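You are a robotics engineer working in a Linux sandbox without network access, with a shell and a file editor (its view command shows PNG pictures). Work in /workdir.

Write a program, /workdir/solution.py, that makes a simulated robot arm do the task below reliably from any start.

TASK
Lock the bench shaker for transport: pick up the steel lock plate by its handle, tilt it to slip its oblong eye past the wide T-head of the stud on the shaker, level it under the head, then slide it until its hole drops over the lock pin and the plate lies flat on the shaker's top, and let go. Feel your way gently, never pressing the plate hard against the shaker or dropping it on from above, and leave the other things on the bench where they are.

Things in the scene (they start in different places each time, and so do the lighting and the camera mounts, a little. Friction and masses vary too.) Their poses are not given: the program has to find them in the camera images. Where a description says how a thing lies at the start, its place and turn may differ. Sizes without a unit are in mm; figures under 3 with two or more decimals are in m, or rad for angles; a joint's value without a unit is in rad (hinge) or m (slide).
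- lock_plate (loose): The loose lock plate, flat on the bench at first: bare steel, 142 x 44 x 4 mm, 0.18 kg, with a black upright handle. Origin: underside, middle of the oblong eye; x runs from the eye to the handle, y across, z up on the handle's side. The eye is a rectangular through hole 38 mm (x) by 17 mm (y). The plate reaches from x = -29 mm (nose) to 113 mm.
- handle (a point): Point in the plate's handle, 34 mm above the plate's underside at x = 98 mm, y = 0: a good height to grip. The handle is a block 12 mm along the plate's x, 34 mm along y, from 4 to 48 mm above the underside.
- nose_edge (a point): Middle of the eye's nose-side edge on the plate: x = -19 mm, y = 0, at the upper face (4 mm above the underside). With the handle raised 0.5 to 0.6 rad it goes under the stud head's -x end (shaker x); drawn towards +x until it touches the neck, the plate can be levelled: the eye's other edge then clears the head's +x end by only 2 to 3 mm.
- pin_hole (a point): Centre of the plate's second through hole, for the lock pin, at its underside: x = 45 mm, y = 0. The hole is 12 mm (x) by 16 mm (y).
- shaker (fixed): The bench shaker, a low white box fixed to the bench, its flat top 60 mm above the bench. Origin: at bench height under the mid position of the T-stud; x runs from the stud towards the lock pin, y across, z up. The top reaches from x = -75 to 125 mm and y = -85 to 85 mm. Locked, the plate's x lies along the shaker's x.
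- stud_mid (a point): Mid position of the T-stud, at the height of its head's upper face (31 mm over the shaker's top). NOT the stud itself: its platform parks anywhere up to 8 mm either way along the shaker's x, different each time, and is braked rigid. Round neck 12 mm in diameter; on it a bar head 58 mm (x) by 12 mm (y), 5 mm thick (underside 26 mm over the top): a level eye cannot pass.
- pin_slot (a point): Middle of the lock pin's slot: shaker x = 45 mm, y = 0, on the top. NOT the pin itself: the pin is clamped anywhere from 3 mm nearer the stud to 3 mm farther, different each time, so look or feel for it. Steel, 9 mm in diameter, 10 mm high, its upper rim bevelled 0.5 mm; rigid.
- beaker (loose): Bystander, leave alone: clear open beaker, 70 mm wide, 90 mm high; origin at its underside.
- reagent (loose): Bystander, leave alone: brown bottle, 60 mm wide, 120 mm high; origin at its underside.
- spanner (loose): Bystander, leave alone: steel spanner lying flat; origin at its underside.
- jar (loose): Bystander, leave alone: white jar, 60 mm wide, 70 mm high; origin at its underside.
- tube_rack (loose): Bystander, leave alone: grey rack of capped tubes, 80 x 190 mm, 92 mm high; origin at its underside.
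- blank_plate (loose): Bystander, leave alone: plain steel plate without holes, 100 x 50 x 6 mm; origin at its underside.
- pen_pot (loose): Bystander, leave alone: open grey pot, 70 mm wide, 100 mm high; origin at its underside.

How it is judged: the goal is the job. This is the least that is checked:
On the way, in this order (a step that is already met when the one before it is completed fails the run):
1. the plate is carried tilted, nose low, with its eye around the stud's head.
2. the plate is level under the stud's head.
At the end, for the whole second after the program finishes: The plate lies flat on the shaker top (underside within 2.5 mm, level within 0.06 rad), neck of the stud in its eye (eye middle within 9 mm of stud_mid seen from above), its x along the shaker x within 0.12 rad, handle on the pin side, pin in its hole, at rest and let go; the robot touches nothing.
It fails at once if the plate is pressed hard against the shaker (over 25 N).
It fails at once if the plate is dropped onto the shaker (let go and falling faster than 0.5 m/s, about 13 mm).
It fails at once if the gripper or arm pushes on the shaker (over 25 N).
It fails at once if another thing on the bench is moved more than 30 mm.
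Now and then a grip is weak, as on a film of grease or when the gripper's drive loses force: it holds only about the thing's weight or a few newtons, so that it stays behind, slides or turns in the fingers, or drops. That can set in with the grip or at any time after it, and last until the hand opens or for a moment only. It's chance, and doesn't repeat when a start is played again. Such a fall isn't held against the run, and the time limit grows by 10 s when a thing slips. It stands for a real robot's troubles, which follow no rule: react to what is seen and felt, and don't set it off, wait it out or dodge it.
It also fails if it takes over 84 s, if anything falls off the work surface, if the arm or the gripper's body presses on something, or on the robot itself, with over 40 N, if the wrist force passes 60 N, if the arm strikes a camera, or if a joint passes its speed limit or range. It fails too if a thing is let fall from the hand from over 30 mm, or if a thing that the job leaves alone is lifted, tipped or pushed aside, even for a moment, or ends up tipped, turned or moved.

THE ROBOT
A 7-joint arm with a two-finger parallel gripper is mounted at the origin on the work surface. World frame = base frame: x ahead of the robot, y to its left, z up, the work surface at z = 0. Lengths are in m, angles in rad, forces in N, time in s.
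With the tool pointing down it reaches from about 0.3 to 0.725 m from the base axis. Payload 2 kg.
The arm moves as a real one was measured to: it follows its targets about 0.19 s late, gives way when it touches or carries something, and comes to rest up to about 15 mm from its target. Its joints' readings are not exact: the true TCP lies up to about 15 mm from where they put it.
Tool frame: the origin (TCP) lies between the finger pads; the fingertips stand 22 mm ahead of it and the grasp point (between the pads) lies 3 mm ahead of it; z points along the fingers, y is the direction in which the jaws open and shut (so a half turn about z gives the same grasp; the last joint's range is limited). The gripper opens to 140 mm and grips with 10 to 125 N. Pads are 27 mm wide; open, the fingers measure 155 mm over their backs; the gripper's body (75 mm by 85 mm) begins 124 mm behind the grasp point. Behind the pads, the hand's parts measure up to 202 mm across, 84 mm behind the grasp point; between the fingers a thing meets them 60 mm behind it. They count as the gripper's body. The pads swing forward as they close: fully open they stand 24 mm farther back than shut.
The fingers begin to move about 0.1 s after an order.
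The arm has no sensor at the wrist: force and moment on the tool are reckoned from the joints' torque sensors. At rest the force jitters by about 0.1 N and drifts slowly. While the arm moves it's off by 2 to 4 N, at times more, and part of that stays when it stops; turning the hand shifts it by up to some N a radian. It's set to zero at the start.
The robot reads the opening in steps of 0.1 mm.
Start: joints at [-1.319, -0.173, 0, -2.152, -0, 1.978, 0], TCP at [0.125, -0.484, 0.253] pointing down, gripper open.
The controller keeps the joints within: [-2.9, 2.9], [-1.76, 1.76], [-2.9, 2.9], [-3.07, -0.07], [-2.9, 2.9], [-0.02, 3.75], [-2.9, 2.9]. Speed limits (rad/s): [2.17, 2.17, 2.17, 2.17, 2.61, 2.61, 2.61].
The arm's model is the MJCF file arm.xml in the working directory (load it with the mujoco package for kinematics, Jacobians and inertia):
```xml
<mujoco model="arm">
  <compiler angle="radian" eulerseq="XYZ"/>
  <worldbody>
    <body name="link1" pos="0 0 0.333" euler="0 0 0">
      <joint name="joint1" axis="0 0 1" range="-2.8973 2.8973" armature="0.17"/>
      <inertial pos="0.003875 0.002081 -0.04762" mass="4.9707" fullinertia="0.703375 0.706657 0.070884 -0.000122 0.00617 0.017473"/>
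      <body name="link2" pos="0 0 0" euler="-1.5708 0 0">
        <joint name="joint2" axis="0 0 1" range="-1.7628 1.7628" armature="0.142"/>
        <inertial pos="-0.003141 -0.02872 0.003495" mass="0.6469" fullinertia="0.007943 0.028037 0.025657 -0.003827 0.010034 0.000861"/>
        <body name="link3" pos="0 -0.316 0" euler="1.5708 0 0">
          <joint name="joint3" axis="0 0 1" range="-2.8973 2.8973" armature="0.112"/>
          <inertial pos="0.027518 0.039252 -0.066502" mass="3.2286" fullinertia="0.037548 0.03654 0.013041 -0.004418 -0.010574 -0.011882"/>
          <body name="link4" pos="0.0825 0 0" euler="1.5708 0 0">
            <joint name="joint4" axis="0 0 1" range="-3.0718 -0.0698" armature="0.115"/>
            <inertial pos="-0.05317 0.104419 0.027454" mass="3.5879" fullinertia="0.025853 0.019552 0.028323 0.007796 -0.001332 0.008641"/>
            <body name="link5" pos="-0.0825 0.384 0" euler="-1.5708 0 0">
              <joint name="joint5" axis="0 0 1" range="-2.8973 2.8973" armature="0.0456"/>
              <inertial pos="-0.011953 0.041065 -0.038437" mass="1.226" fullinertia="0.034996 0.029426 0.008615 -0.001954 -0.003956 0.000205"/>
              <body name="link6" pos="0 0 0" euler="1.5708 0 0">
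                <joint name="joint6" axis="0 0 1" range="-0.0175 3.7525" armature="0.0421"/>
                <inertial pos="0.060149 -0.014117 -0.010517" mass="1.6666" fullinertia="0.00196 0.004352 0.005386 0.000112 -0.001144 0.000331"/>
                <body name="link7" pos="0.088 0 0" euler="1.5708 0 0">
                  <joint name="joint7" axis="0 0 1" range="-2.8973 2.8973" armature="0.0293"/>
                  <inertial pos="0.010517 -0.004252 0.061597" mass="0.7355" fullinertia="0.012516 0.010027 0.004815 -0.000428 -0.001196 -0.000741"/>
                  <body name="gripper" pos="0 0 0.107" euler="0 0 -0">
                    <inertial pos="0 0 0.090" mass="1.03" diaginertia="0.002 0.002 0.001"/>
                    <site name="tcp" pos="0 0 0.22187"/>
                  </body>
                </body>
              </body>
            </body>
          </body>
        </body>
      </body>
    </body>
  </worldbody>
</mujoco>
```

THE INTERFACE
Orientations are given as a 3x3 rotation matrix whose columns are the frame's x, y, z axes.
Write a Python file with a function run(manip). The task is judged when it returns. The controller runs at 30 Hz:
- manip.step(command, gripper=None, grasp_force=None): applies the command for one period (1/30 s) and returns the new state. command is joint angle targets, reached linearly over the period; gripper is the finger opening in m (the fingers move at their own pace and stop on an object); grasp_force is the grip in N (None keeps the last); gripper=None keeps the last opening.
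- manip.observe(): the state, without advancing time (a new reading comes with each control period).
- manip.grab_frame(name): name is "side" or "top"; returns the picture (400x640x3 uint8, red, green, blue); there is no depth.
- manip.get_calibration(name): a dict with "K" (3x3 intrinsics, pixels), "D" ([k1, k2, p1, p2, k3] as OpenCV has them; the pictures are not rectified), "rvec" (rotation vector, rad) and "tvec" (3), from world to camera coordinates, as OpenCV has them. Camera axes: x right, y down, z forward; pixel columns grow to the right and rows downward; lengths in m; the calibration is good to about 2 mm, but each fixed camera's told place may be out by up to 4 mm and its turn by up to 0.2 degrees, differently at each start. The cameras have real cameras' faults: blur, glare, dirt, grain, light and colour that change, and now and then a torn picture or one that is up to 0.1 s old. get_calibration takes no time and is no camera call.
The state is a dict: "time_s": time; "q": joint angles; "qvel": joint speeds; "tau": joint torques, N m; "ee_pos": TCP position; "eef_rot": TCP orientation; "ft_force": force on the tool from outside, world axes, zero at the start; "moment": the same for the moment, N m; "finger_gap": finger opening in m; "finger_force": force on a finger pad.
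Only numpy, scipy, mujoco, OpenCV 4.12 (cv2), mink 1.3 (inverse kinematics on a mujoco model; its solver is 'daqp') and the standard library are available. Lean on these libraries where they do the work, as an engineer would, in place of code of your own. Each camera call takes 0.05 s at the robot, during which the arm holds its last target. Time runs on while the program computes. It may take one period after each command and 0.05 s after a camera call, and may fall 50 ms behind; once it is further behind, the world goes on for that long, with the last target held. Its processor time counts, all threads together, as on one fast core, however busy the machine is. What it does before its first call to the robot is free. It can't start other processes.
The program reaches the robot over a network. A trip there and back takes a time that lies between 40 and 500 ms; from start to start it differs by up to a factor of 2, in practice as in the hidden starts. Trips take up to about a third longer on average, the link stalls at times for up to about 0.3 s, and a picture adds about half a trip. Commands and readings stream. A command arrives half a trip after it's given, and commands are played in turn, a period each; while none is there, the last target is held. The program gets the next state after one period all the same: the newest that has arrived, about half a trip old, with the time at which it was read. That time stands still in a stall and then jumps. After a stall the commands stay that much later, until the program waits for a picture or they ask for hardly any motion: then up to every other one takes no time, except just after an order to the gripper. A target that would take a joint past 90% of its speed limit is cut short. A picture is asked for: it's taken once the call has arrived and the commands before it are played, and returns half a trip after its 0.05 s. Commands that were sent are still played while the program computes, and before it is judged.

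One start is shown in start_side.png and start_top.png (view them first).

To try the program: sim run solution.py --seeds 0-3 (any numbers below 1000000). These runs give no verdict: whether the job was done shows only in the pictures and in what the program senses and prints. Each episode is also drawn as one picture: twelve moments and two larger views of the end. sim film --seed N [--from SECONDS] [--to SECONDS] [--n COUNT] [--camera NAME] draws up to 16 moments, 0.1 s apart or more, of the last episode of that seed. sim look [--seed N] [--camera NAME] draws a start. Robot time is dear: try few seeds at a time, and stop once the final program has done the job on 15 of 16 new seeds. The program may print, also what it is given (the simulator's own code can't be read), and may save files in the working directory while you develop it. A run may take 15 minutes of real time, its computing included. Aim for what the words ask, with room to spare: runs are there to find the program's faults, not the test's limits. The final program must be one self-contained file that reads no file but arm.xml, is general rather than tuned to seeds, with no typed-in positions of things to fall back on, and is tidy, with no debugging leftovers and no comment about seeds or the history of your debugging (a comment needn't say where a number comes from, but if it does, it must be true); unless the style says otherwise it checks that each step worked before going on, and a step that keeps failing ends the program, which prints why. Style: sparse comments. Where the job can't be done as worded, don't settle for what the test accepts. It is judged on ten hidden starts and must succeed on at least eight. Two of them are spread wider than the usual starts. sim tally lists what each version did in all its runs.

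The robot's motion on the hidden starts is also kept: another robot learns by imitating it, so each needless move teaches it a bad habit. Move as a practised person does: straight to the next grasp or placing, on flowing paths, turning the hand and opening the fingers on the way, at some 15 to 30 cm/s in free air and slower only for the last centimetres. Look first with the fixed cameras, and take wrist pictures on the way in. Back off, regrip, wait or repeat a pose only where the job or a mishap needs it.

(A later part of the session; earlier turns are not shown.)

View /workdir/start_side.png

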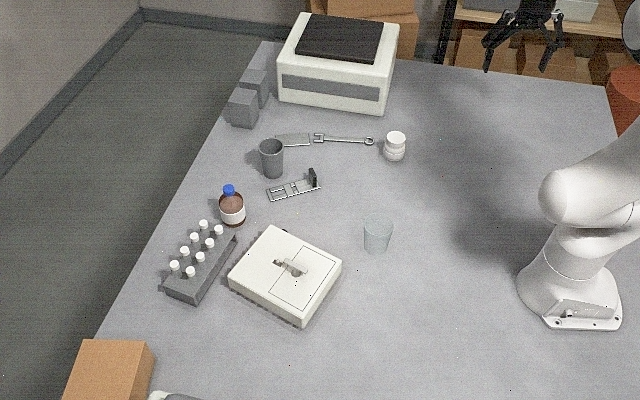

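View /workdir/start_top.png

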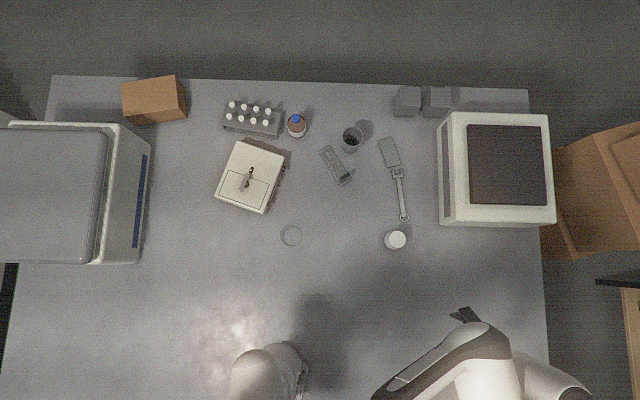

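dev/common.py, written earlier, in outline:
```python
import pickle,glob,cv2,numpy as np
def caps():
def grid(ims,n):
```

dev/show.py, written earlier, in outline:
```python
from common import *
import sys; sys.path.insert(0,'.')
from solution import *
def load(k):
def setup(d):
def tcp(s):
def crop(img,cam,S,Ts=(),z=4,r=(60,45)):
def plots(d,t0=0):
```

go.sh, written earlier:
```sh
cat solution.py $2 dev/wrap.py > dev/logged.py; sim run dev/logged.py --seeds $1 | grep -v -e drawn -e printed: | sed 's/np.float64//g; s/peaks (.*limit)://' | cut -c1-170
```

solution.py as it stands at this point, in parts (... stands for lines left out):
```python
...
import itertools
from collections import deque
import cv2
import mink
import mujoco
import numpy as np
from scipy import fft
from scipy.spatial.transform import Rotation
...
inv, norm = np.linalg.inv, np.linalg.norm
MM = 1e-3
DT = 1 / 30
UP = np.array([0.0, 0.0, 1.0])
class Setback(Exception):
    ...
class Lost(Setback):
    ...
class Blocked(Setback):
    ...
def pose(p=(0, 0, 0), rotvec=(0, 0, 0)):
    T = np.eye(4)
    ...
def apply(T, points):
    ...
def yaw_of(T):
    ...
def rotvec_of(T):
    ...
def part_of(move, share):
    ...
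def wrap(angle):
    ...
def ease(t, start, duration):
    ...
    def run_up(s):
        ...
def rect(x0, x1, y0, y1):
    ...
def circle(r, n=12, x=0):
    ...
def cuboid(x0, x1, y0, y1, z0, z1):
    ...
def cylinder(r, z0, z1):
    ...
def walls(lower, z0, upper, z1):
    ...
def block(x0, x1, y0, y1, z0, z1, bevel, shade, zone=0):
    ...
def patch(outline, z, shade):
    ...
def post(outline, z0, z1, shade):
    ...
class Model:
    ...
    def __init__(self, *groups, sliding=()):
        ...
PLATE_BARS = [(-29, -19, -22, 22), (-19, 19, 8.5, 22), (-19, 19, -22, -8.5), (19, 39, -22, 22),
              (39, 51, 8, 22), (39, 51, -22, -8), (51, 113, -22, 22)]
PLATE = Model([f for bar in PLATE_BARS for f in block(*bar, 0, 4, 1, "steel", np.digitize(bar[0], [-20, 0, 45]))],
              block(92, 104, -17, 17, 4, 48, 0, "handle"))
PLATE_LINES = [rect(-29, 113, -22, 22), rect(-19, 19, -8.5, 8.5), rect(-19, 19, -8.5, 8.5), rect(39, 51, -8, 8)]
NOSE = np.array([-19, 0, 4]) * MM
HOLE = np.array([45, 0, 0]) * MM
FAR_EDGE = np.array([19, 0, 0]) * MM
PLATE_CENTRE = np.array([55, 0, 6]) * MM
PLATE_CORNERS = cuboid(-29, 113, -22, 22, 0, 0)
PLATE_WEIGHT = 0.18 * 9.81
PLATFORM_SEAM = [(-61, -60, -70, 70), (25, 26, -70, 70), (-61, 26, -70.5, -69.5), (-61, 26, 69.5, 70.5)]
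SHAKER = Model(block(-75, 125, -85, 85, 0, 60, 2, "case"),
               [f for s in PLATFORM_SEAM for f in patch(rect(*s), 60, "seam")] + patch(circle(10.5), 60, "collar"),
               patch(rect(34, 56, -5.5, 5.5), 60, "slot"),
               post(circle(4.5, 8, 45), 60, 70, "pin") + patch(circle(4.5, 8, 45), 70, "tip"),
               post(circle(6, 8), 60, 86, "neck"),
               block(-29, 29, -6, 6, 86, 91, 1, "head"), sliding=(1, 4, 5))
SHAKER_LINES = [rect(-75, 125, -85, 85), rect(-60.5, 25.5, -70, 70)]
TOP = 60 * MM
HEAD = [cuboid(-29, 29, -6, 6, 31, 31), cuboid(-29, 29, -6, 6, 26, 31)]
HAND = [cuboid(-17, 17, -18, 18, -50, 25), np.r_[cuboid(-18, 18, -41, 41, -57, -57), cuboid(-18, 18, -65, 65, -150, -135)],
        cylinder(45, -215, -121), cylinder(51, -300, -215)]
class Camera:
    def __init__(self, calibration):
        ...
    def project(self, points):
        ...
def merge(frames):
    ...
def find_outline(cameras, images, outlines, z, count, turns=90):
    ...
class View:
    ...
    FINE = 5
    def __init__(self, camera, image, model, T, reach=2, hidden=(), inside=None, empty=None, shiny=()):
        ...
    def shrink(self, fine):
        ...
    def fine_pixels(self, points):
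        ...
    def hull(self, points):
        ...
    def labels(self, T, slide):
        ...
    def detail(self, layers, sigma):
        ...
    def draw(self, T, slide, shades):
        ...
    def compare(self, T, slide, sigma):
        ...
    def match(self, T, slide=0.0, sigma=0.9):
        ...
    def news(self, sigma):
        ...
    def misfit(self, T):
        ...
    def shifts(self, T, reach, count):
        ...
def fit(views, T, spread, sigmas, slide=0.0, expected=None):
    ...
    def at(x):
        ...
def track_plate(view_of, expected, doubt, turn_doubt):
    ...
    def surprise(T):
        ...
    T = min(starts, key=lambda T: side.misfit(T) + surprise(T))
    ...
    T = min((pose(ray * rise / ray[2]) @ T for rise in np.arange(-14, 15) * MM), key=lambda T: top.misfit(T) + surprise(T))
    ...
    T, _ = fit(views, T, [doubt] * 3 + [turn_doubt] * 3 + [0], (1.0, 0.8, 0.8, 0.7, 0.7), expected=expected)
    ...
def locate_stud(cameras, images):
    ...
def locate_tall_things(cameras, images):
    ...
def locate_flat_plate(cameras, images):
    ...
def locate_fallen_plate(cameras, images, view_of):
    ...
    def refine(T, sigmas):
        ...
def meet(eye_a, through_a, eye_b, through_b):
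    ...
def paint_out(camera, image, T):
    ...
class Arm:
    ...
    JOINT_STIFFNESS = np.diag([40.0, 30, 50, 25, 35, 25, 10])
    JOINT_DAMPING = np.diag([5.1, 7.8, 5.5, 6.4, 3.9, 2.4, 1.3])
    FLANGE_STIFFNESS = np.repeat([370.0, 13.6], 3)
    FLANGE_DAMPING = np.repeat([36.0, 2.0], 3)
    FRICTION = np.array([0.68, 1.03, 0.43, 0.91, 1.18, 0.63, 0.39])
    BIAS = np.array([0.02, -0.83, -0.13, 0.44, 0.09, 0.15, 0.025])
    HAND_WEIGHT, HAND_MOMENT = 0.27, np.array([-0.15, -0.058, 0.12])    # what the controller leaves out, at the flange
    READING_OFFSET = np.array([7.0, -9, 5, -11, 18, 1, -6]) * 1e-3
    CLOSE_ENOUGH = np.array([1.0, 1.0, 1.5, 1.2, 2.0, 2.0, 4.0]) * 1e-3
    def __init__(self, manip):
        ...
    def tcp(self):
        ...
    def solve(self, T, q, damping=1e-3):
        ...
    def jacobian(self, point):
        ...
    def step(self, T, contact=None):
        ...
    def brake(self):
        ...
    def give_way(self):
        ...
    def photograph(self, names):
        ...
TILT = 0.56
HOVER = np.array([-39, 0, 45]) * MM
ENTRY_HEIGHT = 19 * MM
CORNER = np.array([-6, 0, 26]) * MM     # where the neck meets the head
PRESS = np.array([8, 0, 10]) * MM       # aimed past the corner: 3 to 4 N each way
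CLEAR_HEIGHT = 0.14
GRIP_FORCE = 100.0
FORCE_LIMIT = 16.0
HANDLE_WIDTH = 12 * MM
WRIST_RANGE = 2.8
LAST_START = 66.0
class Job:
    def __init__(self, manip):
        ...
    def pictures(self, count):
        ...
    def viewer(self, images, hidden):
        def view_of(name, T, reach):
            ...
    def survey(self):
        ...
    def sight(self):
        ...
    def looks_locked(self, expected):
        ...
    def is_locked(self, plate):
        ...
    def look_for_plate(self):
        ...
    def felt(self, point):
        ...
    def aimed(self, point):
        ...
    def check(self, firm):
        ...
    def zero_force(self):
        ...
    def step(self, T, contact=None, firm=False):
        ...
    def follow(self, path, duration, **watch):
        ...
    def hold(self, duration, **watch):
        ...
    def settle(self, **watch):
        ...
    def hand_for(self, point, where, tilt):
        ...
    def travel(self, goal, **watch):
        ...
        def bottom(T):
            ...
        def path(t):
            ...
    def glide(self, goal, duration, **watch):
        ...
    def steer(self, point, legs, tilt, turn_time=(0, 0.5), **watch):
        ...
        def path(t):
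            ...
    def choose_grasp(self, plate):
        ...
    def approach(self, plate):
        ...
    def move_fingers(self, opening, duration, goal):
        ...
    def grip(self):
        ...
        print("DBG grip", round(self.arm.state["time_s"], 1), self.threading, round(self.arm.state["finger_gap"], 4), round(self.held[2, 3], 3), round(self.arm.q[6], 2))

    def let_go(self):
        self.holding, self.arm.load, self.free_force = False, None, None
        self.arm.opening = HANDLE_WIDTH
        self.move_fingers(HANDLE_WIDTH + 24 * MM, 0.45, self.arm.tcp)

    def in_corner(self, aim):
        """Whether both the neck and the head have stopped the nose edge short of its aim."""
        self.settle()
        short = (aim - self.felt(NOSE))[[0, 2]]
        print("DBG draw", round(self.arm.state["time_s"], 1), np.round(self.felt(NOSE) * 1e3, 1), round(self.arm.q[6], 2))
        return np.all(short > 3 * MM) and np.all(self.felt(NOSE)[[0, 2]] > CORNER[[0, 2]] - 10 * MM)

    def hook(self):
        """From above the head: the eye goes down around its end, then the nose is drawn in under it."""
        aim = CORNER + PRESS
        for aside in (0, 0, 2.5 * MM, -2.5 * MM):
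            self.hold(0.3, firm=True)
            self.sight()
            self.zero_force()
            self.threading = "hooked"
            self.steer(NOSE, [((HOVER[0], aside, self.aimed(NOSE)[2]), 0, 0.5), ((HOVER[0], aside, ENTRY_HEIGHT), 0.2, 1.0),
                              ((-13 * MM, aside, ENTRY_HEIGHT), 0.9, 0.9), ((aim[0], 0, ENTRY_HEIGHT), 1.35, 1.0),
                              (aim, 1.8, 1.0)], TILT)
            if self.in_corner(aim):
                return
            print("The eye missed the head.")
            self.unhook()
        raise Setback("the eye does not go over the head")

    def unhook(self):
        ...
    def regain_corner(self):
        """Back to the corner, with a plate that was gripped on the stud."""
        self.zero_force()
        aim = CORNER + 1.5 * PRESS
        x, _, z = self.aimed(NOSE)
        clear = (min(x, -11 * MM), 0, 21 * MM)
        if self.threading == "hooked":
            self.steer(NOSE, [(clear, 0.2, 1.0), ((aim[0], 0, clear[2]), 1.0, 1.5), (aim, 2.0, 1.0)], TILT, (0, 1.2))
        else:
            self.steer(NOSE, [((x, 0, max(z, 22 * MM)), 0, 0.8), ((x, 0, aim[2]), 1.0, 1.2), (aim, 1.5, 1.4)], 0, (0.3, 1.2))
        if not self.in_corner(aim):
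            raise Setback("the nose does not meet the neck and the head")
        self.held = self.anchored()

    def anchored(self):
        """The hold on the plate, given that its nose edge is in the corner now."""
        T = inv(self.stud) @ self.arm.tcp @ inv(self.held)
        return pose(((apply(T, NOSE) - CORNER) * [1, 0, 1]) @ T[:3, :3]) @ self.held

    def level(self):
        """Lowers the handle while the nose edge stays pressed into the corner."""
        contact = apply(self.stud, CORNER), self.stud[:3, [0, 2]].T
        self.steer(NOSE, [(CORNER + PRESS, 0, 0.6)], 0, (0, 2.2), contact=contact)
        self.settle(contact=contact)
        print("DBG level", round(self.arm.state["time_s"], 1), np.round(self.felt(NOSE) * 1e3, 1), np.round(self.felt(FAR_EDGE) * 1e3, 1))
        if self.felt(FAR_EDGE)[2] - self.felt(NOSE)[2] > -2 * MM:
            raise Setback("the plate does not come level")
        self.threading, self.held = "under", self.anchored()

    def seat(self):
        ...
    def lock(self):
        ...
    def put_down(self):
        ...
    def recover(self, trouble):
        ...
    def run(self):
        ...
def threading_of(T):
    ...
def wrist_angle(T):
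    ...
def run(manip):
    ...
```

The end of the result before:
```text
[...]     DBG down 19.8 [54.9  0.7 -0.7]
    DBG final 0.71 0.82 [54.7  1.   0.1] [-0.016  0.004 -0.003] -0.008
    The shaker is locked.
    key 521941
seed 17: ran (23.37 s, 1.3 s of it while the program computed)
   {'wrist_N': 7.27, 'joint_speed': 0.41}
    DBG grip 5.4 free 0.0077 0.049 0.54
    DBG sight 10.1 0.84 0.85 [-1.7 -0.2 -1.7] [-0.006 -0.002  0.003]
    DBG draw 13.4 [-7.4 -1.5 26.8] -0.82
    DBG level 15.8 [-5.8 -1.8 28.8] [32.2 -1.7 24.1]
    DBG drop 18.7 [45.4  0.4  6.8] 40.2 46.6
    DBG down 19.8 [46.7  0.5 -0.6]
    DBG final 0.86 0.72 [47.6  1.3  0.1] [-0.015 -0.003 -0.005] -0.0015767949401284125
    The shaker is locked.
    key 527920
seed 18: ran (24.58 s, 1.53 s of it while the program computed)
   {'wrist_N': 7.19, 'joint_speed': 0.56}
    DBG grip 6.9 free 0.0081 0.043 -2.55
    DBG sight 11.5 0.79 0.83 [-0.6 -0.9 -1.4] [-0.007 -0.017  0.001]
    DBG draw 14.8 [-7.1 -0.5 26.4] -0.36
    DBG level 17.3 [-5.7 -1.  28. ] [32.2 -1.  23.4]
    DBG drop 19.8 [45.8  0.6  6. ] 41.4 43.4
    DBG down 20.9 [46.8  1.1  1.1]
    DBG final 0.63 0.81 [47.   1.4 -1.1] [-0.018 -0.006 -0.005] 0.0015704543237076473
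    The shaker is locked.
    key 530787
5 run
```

```bash
cd /workdir; cat > dev/mkdrop.py <<'E'
import sys; sys.path.insert(0,'dev')
from common import SEED
plan=eval(sys.argv[1]); K={k:plan[s] for k,s in SEED.items() if s in plan}
print('''
_PLAN=%r
_ostep=Arm.step
def _dstep(self,T,contact=None):
    m=self.manip; key=int(abs(m.cal['side']['tvec'][0])*1e6); ref,n,kind=_PLAN[key]; j=m.job
    if not hasattr(self,'t0') and ((ref=='g' and j.holding) or (ref=='s' and len(m.F)>6)): self.t0=len(m.L); print('PLAN',ref,n,kind); self.done=False; self.orig=m.m
    if hasattr(self,'t0') and not self.done:
        k=len(m.L)-self.t0-n; real=self.orig
        class P:
            grab_frame=real.grab_frame; observe=real.observe
            def step(s,c,g,f): return real.step(c,.0135,10) if kind=='drop' else real.step(c,g,12)
        on=k>=0 and (k<14 if kind=='drop' else not self.opening>.012)
        m.m=P() if on else real
        if k>=0 and not on: self.done=True
    _ostep(self,T,contact)
Arm.step=_dstep
'''%K)
E
python dev/mkdrop.py "{4:('g',8,'drop'),5:('g',45,'drop'),6:('g',80,'drop'),7:('s',3,'drop'),8:('s',35,'drop'),9:('s',85,'drop'),10:('s',135,'drop'),11:('s',195,'drop')}" > dev/drop.py; sh go.sh 4-11 dev/drop.py
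```

```text
seed 4: ran (33.07 s, 1.96 s of it while the program computed)
   {'wrist_N': 6.61, 'joint_speed': 0.53}
    DBG grip 6.4 free 0.0084 0.043 -0.07
    PLAN g 8 drop
    Setback: the grip has weakened. DBG 7.0
    Setback: the plate is not between the fingers. DBG 7.5
    DBG fallen 0.8441911758413487 (array([ 211., -184.,  -61.]), array([ 0.01,  0.01, -1.45]))
    DBG grip 16.5 free 0.0086 0.043 -0.08
    DBG sight 20.4 0.91 0.78 [-2.9  2.1  2.4] [ 0.007 -0.013  0.002]
    DBG draw 23.6 [-7.  -1.  27.2] -0.41
    DBG level 26.0 [-5.2 -1.3 28.8] [32.7 -1.2 24.2]
    DBG drop 28.6 [47.5  1.   6.8] 43.5 47.2
    DBG down 29.6 [48.4  0.6  0.2]
    DBG final 0.66 0.81 [48.2  1.2 -0.1] [ 0.005 -0.001 -0.006] -0.0021571808441621203
    The shaker is locked.
    key 507633
seed 5: ran (32.89 s, 1.82 s of it while the program computed)
   {'wrist_N': 7.56, 'joint_speed': 0.55}
    DBG grip 5.7 free 0.0083 0.043 -0.38
    PLAN g 45 drop
    Setback: the grip has weakened. DBG 7.5
    Setback: the plate is not between the fingers. DBG 8.0
    DBG fallen 0.7740569972315954 (array([  13., -343.,  -63.]), array([-0.03, -0.01,  0.81]))
    DBG grip 15.6 free 0.0086 0.043 0.8
    DBG sight 19.8 0.88 0.83 [-1.3  0.3  1.4] [ 0.012 -0.019  0.002]
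    DBG draw 23.0 [-6.6 -1.6 26.4] 2.6
    DBG level 25.4 [-5.6 -1.7 27.3] [32.4 -1.7 22.7]
    DBG drop 28.4 [43.5  0.2  6.1] 39.9 46.9
    DBG down 29.4 [44.6  0.2  1.6]
    DBG final 0.87 0.76 [44.9  0.4 -0.4] [ 0.025 -0.008 -0.006] -0.0019441252596210216
    The shaker is locked.
    key 522197
seed 6: ran (34.18 s, 1.91 s of it while the program computed)
   {'wrist_N': 7.14, 'joint_speed': 0.57}
    DBG grip 5.9 free 0.0082 0.043 -0.58
    PLAN g 80 drop
    Setback: the grip has weakened. DBG 8.9
    Setback: the plate is not between the fingers. DBG 9.4
    DBG fallen 0.8882827824697781 (array([ -3., -87.,   0.]), array([-0.02,  0.  ,  0.57]))
    DBG grip 17.2 free 0.0084 0.043 1.28
    DBG sight 21.2 0.78 0.89 [-0.5 -0.   0.4] [ 0.005 -0.017 -0.004]
    DBG draw 24.5 [-7.3 -1.7 27.4] 2.39
    DBG level 27.0 [-5.6 -2.  28.2] [32.4 -1.9 23.5]
    DBG drop 29.4 [45.3  0.2  6.6] 40.7 42.7
    DBG down 30.5 [46.2  0.6  0.8]
    DBG final 0.73 0.8 [46.2  1.9  0.1] [-0.014 -0.005 -0.002] 0.002252091757920363
    The shaker is locked.
    key 507647
seed 7: ran (19.22 s, 2.19 s of it while the program computed)
   {'wrist_N': 3.06, 'joint_speed': 0.57}
    DBG grip 6.3 free 0.0083 0.043 0.58
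    DBG sight 10.6 0.92 0.92 [ 0.2 -1.  -0.6] [-0.004 -0.005  0.   ]
    PLAN s 3 drop
    Setback: the plate is not between the fingers. DBG 11.9
    DBG fallen 0.0 False
    DBG fallen 0.0 False
    Giving up: cannot find the plate lying handle up.
    key 516297
seed 8: ran (32.82 s, 1.21 s of it while the program computed)
   {'wrist_N': 6.82, 'joint_speed': 0.45}
    DBG grip 5.8 free 0.0083 0.043 0.69
    DBG sight 10.1 0.84 0.47 [-2.  -2.4 -1.1] [-0.012  0.003 -0.001]
    PLAN s 35 drop
    DBG draw 13.3 [-4.8 -1.1 32.4] 1.95
    DBG level 15.7 [-1.4 -1.1 33.9] [36.5 -1.1 29.6]
    Setback: the hole does not find the pin. DBG 19.9
    DBG grip 22.6 under 0.0074 0.051 1.69
    DBG draw 25.7 [-9.  -0.8 37.8] 1.68
    DBG drop 28.3 [48.1 -0.9  6.9] 44.0 47.6
    DBG down 29.4 [48.6 -0.7 -0.6]
    DBG final 0.84 0.71 [49.6 -0.4 -0.4] [-0.     0.001 -0.001] -0.0026223379194963126
    The shaker is locked.
    key 527427
seed 9: ran (23.71 s, 1.08 s of it while the program computed)
   {'wrist_N': 8.42, 'joint_speed': 0.36}
    DBG grip 6.4 free 0.0082 0.043 -0.6
    DBG sight 10.6 0.88 0.7 [ 3.2 -2.6 -1.8] [ 0.003 -0.014  0.004]
    PLAN s 85 drop
    DBG draw 13.9 [-7.6 -0.4 26.3] -1.47
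    DBG level 16.4 [-7.7 -0.6 26.6] [30.2 -0.7 21.7]
    DBG drop 18.9 [39.5 -0.6  6.4] 34.7 38.1
    DBG down 20.0 [41.  -0.5 -0.5]
    DBG final 0.85 0.72 [40.4 -0.3 -0.2] [ 0.011 -0.009  0.002] 0.006928663113698705
    The shaker is locked.
    key 532673
seed 10: ran (35.32 s, 2.44 s of it while the program computed)
   {'wrist_N': 12.3, 'joint_speed': 0.58}
    DBG grip 6.3 free 0.0083 0.043 -0.13
    DBG sight 10.5 0.82 0.84 [-1.   4.1 -1.2] [-0.002 -0.006 -0.003]
    PLAN s 135 drop
    DBG draw 13.7 [-6.8 -2.  26.8] -0.53
    Setback: the plate is not between the fingers. DBG 16.0
    DBG fallen 0.5768345974933098 (array([13., -0., 15.]), array([0.  , 0.14, 0.01]))
    DBG grip 24.9 under 0.0085 0.043 -1.21
    DBG draw 28.1 [-4.  -0.4 26.8] -1.16
    DBG drop 30.5 [52.   0.2  6.5] 46.9 48.9
    DBG down 31.6 [53.   0.1 -2.1]
    DBG final 0.74 0.87 [52.9  1.5 -0.4] [-0.008 -0.003  0.001] -0.003912802898919513
    The shaker is locked.
    key 525163
seed 11: ran (32.84 s, 1.35 s of it while the program computed)
   {'wrist_N': 10.39, 'joint_speed': 0.54}
    DBG grip 6.4 free 0.0082 0.043 2.19
    DBG sight 12.1 0.82 0.77 [-0.7  0.2  1.7] [ 0.002  0.002 -0.   ]
    PLAN s 195 drop
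    DBG draw 15.3 [-7.1 -0.2 28.2] -0.3
    DBG level 17.8 [-4.7 -0.9 29.3] [33.2 -0.9 24.8]
    Setback: the grip has weakened. DBG 19.1
    DBG grip 21.9 under 0.0076 0.045 -1.03
    DBG draw 25.1 [-4.4 -1.2 30.9] -1.05
    DBG drop 28.1 [34.8  0.4  6.9] 30.6 38.3
    DBG down 29.1 [36.2  1.2  2.3]
    DBG final 0.61 0.78 [38.1  1.8  1.3] [ 0.005  0.003 -0.003] 0.006730343288136735
    The shaker is locked.
    key 513669
8 run
```

```bash
cd /workdir; cat > dev/fall.py <<'E'
from show import *
import time
ims=[]
for k in sys.argv[1:]:
    d=load(k); cams,sc,S=setup(d); _,P=locate_flat_plate(cams,sc); F=d['F']
    idx=[i for i in range(6,len(F)-5) if F[i]['i']==F[i+5]['i'] and F[i]['i']!=F[i-1]['i']]
    j=Job.__new__(Job); j.cameras=cams; j.stud=S; j.empty={c:paint_out(cams[c],sc[c],P) for c in cams}
    for i in idx[:2]:
        im={c:merge([f['img'] for f in F[i:i+6] if f['name']==c]) for c in cams}; t=time.process_time()
        m,T=locate_fallen_plate(cams,im,j.viewer(im,[])); print(k,'%.2f %.1fs'%(m,time.process_time()-t),None if T is None else ((inv(S)@T)[:3,3]*1e3,rotvec_of(inv(S)@T),threading_of(inv(S)@T)))
        for f in F[i:i+2]: ims.append(crop(f['img'],cams[f['name']],S if T is None or m<.4 else T,[] if T is None else [T],4,(60,50)))
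cv2.imwrite('/tmp/a.png',grid(ims,4))
E
python dev/fall.py 7 6 10 5
```

View /tmp/a.png

```text
7 0.00 0.4s None
6 0.89 0.8s (array([ -2.85 , -87.321,   0.496]), array([-0.021,  0.002,  0.574]), 'free')
10 0.58 1.8s (array([12.879, -0.284, 14.703]), array([0.   , 0.14 , 0.011]), 'under')
5 0.77 0.6s (array([  12.843, -342.684,  -62.887]), array([-0.027, -0.012,  0.808]), 'free')
```

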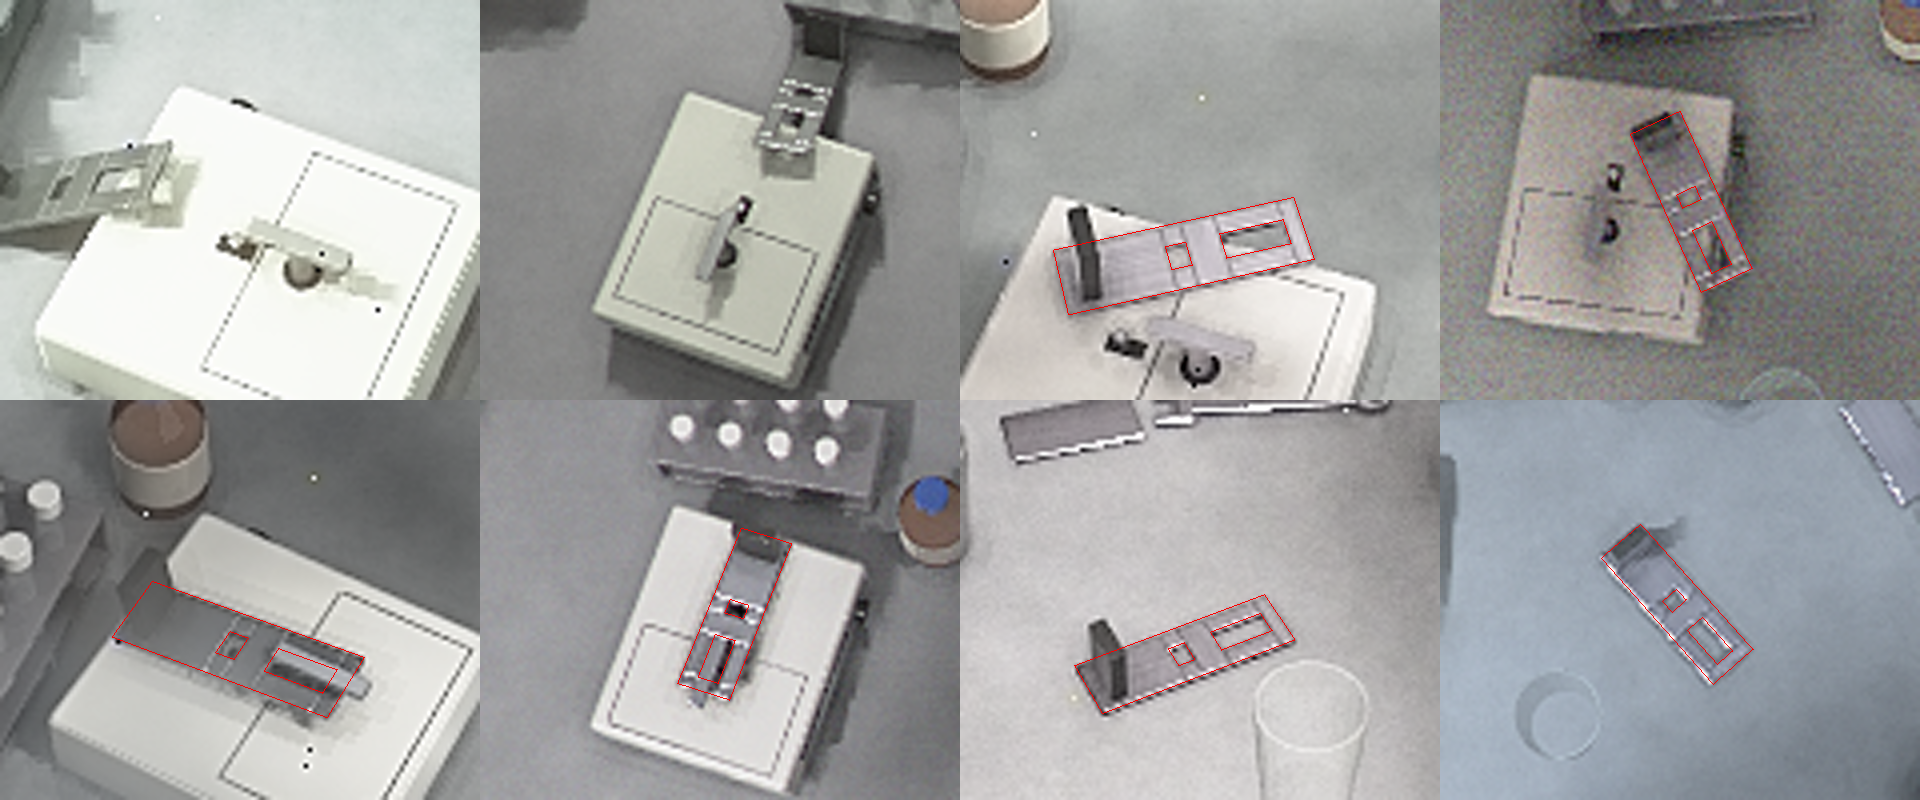

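```bash
cd /workdir; python - <<'E'
s=open('solution.py').read()
a=s.index("    def in_corner(self"); b=s.index("    def hook(self")
s=s[:a]+'''    def in_corner(self, tilt):
        """Whether both the neck and the head have stopped the nose edge short of its aim. If only one
        has, the plate may have shifted in the fingers, and it is drawn once more towards the other."""
        for last in (False, True):
            self.settle()
            felt = self.felt(NOSE)
            stopped = (self.aimed(NOSE) - felt > 4 * MM)[[0, 2]]
            print("DBG draw", round(self.arm.state["time_s"], 1), np.round(felt * 1e3, 1), round(self.arm.q[6], 2))
            if np.any(felt[[0, 2]] < CORNER[[0, 2]] - 14 * MM) or not stopped.any():
                break
            if stopped.all():
                self.anchor(tilt)
                return True
            if not last:
                self.steer(NOSE, [(self.aimed(NOSE) + 12 * MM * np.insert(~stopped, 1, False), 0, 0.9)], tilt)
        return False

    def anchor(self, tilt):
        """Corrects the hold on the plate, given that its nose edge is in the corner."""
        off = self.felt(NOSE) - CORNER + (4 * MM * np.sin(tilt), 0, 0)
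        self.held = pose(pose(rotvec=(0, tilt, 0))[:3, :3] @ (off * [1, 0, 1])) @ self.held

'''+s[b:]
s=s.replace("if self.in_corner(aim):","if self.in_corner(TILT):").replace("self.in_corner(aim):",'self.in_corner(TILT if self.threading == "hooked" else 0):')
a=s.index("        self.held = self.anchored()\n"); b=s.index("    def level(self")
s=s[:a]+"\n"+s[b:]
s=s.replace('''        self.threading, self.held = "under", self.anchored()
''','''        self.threading = "under"
        self.anchor(0)
''')
s=s.replace("        aim = CORNER + 1.5 * PRESS\n","        aim = CORNER + 1.2 * PRESS\n")
open('solution.py','w').write(s)
E
python dev/mkdrop.py "{12:('g',70,'drop'),13:('g',92,'drop'),14:('s',8,'drop'),15:('s',22,'drop'),16:('s',35,'drop'),17:('s',110,'drop'),18:('g',50,'weak'),19:('g',85,'weak'),20:('s',20,'weak')}" > dev/drop.py; sh go.sh 12-20 dev/drop.py
```

```text
seed 12: ran (17.19 s, 2.33 s of it while the program computed)
   {'wrist_N': 4.02, 'joint_speed': 0.37}
    DBG grip 6.2 free 0.0084 0.043 -0.88
    PLAN g 70 drop
    Setback: the grip has weakened. DBG 8.8
    Setback: the plate is not between the fingers. DBG 9.3
    DBG fallen 0.0 False
    DBG fallen 0.0 False
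    Giving up: cannot find the plate lying handle up.
    key 535658
seed 13: ran (34.35 s, 2.21 s of it while the program computed)
   {'wrist_N': 8.06, 'joint_speed': 0.56}
    DBG grip 5.9 free 0.0082 0.043 0.75
    PLAN g 92 drop
    Setback: the grip has weakened. DBG 9.2
    Setback: the plate is not between the fingers. DBG 9.7
    DBG fallen 0.8940821037883082 (array([-11.,  37.,  -1.]), array([-0.02, -0.01, -0.15]))
    DBG grip 17.3 free 0.0084 0.043 2.21
    DBG sight 20.9 0.67 0.89 [0.8 0.3 0.1] [ 0.002 -0.006  0.002]
    DBG draw 24.1 [-7.4 -0.6 26.1] 2.63
    DBG level 26.6 [-7.6 -1.  26.8] [30.3 -1.  22. ]
    DBG drop 29.6 [35.7  0.7  6.9] 29.7 37.4
    DBG down 30.7 [36.   0.1  0.1]
    DBG final 0.86 0.81 [36.5  1.   0.5] [ 0.006 -0.006 -0.008] 0.007599574204690196
    The shaker is locked.
    key 518089
seed 14: ran (29.97 s, 2.51 s of it while the program computed)
   {'wrist_N': 3.47, 'joint_speed': 0.47}
    DBG grip 6.2 free 0.0083 0.043 0.33
    Setback: the grip has weakened. DBG 6.5
    DBG grip 9.3 free 0.0084 0.043 0.33
    DBG sight 13.5 0.95 0.65 [-2.6  1.   2.7] [ 0.003  0.004 -0.004]
    PLAN s 8 drop
    Setback: the plate is not between the fingers. DBG 14.8
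    DBG fallen 0.6966335798032146 (array([-9.,  1., 27.]), array([-0.02, -0.21, -0.1 ]))
    Setback: the plate is not between the fingers. DBG 21.9
    DBG fallen 0.0 False
    DBG fallen 0.0 False
    Giving up: cannot find the plate lying handle up.
    key 522583
seed 15: ran (34.46 s, 1.45 s of it while the program computed)
   {'wrist_N': 8.77, 'joint_speed': 0.6}
    DBG grip 6.2 free 0.0084 0.043 -2.54
    DBG sight 10.6 0.93 0.92 [-3.1 -2.4  0.3] [ 0.006 -0.002 -0.007]
    PLAN s 22 drop
    DBG draw 13.9 [-6.   0.1 29.7] -0.28
    DBG level 16.4 [-5.1 -0.3 33.5] [32.9 -0.3 28.9]
    Setback: the hole does not find the pin. DBG 20.4
    DBG grip 23.1 under 0.0065 0.05 -0.99
    DBG draw 26.2 [-8.5 -1.8 36.1] -1.01
    DBG draw 27.4 [-9.2 -2.4 40.2] -1.01
    DBG drop 29.8 [51.9 -1.4  6.5] 47.6 51.5
    DBG down 30.9 [51.2 -1.2 -1.4]
    DBG final 0.77 0.67 [52.5  2.4 -0.4] [0.006 0.    0.007] -0.006545079416393094
    The shaker is locked.
    key 527789
seed 16: ran (43.21 s, 1.26 s of it while the program computed)
   {'wrist_N': 10.25, 'joint_speed': 0.55}
    DBG grip 6.5 free 0.0084 0.043 -0.1
    DBG sight 10.6 0.96 0.9 [-1.5 -1.7  0.2] [-0.    -0.002 -0.001]
    PLAN s 35 drop
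    DBG draw 13.9 [-7.2 -0.  29.2] -0.66
    DBG level 16.3 [-5.2 -1.2 33.4] [32.7 -1.1 28.8]
    Setback: the hole does not find the pin. DBG 20.2
    DBG grip 22.9 under 0.0064 0.051 -1.25
    DBG draw 26.1 [-8.5 -0.3 34.7] -1.26
    DBG draw 27.2 [-9.2 -0.5 37.6] -1.26
    DBG drop 28.8 [57.4 -0.2  6.5] 55.9 53.0
    DBG down 29.8 [57.8  0.   6. ]
    Setback: the plate does not go down over the pin. DBG 29.8
    DBG grip 32.6 under 0.0057 0.063 -1.25
    DBG draw 35.8 [-6.   0.  35.4] -1.26
    DBG draw 36.9 [-7.5 -0.4 40.3] -1.26
    DBG drop 38.5 [56.3 -0.3  5.5] 55.9 53.0
    DBG down 39.5 [56.4 -0.1 -3.8]
    DBG final 0.78 0.85 [55.5 -0.  -0.5] [-0.018  0.002 -0.004] -0.008
    The shaker is locked.
    key 521941
seed 17: ran (23.3 s, 1.21 s of it while the program computed)
   {'wrist_N': 7.65, 'joint_speed': 0.41}
    DBG grip 5.4 free 0.0077 0.049 0.54
    DBG sight 10.0 0.84 0.8 [-1.8  0.1 -1.2] [-0.003 -0.004  0.003]
    PLAN s 110 drop
    DBG draw 13.3 [-7.4 -1.5 27.2] -0.82
    DBG level 15.8 [-7.4 -1.6 31.1] [30.6 -1.5 26.3]
    DBG drop 18.7 [45.3  0.5  6.7] 39.9 46.6
    DBG down 19.7 [45.8  0.2 -1.7]
    DBG final 0.86 0.74 [46.4  0.5  0. ] [-0.017  0.003 -0.011] -0.0015767949401284125
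    The shaker is locked.
    key 527920
seed 18: ran (12.24 s, 0.96 s of it while the program computed)
   {'wrist_N': 2.99, 'joint_speed': 0.56}
    DBG grip 6.8 free 0.0081 0.043 -2.55
    PLAN g 50 weak
    Traceback (most recent call last):
      File "/workdir/dev/logged.py", line 1022, in run
        try: _run(l)
             ~~~~^^^
      File "/workdir/dev/logged.py", line 984, in run
        Job(manip).run()
        ~~~~~~~~~~~~~~^^
      File "/workdir/dev/logged.py", line 953, in run
        if self.lock():
           ~~~~~~~~~^^
      File "/workdir/dev/logged.py", line 897, in lock
        self.hook()
        ~~~~~~~~~^^
      File "/workdir/dev/logged.py", line 827, in hook
        self.sight()
        ~~~~~~~~~~^^
      File "/workdir/dev/logged.py", line 614, in sight
        images = self.pictures(count)
      File "/workdir/dev/logged.py", line 587, in pictures
        frames = self.arm.photograph(names * count)
      File "/workdir/dev/logged.py", line 547, in photograph
        frames.append(self.manip.grab_frame(name))
                      ~~~~~~~~~~~~~~~~~~~~~^^^^^^
      File "/workdir/dev/logged.py", line 1013, in grab_frame
        f=s.m.grab_frame(n); j=s.job; s.F.append(dict(name=n,img=f,s=s.m.observe(),i=len(s.L),held=getattr(j,'held',None))); return f
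    
    key 530787
seed 19: ran (12.46 s, 0.91 s of it while the program computed)
   {'wrist_N': 4.76, 'joint_speed': 0.57}
    DBG grip 6.8 free 0.0082 0.043 -2.8
    PLAN g 85 weak
    Traceback (most recent call last):
      File "/workdir/dev/logged.py", line 1022, in run
        try: _run(l)
             ~~~~^^^
      File "/workdir/dev/logged.py", line 984, in run
        Job(manip).run()
        ~~~~~~~~~~~~~~^^
      File "/workdir/dev/logged.py", line 953, in run
        if self.lock():
           ~~~~~~~~~^^
      File "/workdir/dev/logged.py", line 897, in lock
        self.hook()
        ~~~~~~~~~^^
      File "/workdir/dev/logged.py", line 827, in hook
        self.sight()
        ~~~~~~~~~~^^
      File "/workdir/dev/logged.py", line 614, in sight
        images = self.pictures(count)
      File "/workdir/dev/logged.py", line 587, in pictures
        frames = self.arm.photograph(names * count)
      File "/workdir/dev/logged.py", line 547, in photograph
        frames.append(self.manip.grab_frame(name))
                      ~~~~~~~~~~~~~~~~~~~~~^^^^^^
      File "/workdir/dev/logged.py", line 1013, in grab_frame
        f=s.m.grab_frame(n); j=s.job; s.F.append(dict(name=n,img=f,s=s.m.observe(),i=len(s.L),held=getattr(j,'held',None))); return f
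    
    key 506644
seed 20: ran (30.07 s, 1.18 s of it while the program computed)
   {'wrist_N': 8.23, 'joint_speed': 0.47}
    DBG grip 6.3 free 0.0084 0.043 1.06
    DBG sight 10.3 0.84 0.9 [ 1.1 -0.7 -1.2] [-0.012 -0.007  0.004]
    PLAN s 20 weak
    DBG draw 13.6 [-8.1 -1.5 26.3] 2.21
    DBG level 16.1 [-7.3 -2.1 26.5] [30.6 -2.  21.6]
    Setback: the grip has weakened. DBG 16.7
    DBG grip 19.6 under 0.0077 0.045 1.78
    DBG draw 22.7 [-5.3 -0.4 31.1] 1.77
    DBG drop 25.4 [50.6 -0.3  6.6] 45.8 51.7
    DBG down 26.4 [52.   0.3  1. ]
    DBG final 0.76 0.79 [52.9  0.4 -0.5] [-0.012 -0.007 -0.004] -0.006669707045323735
    The shaker is locked.
    key 518996
9 run
```

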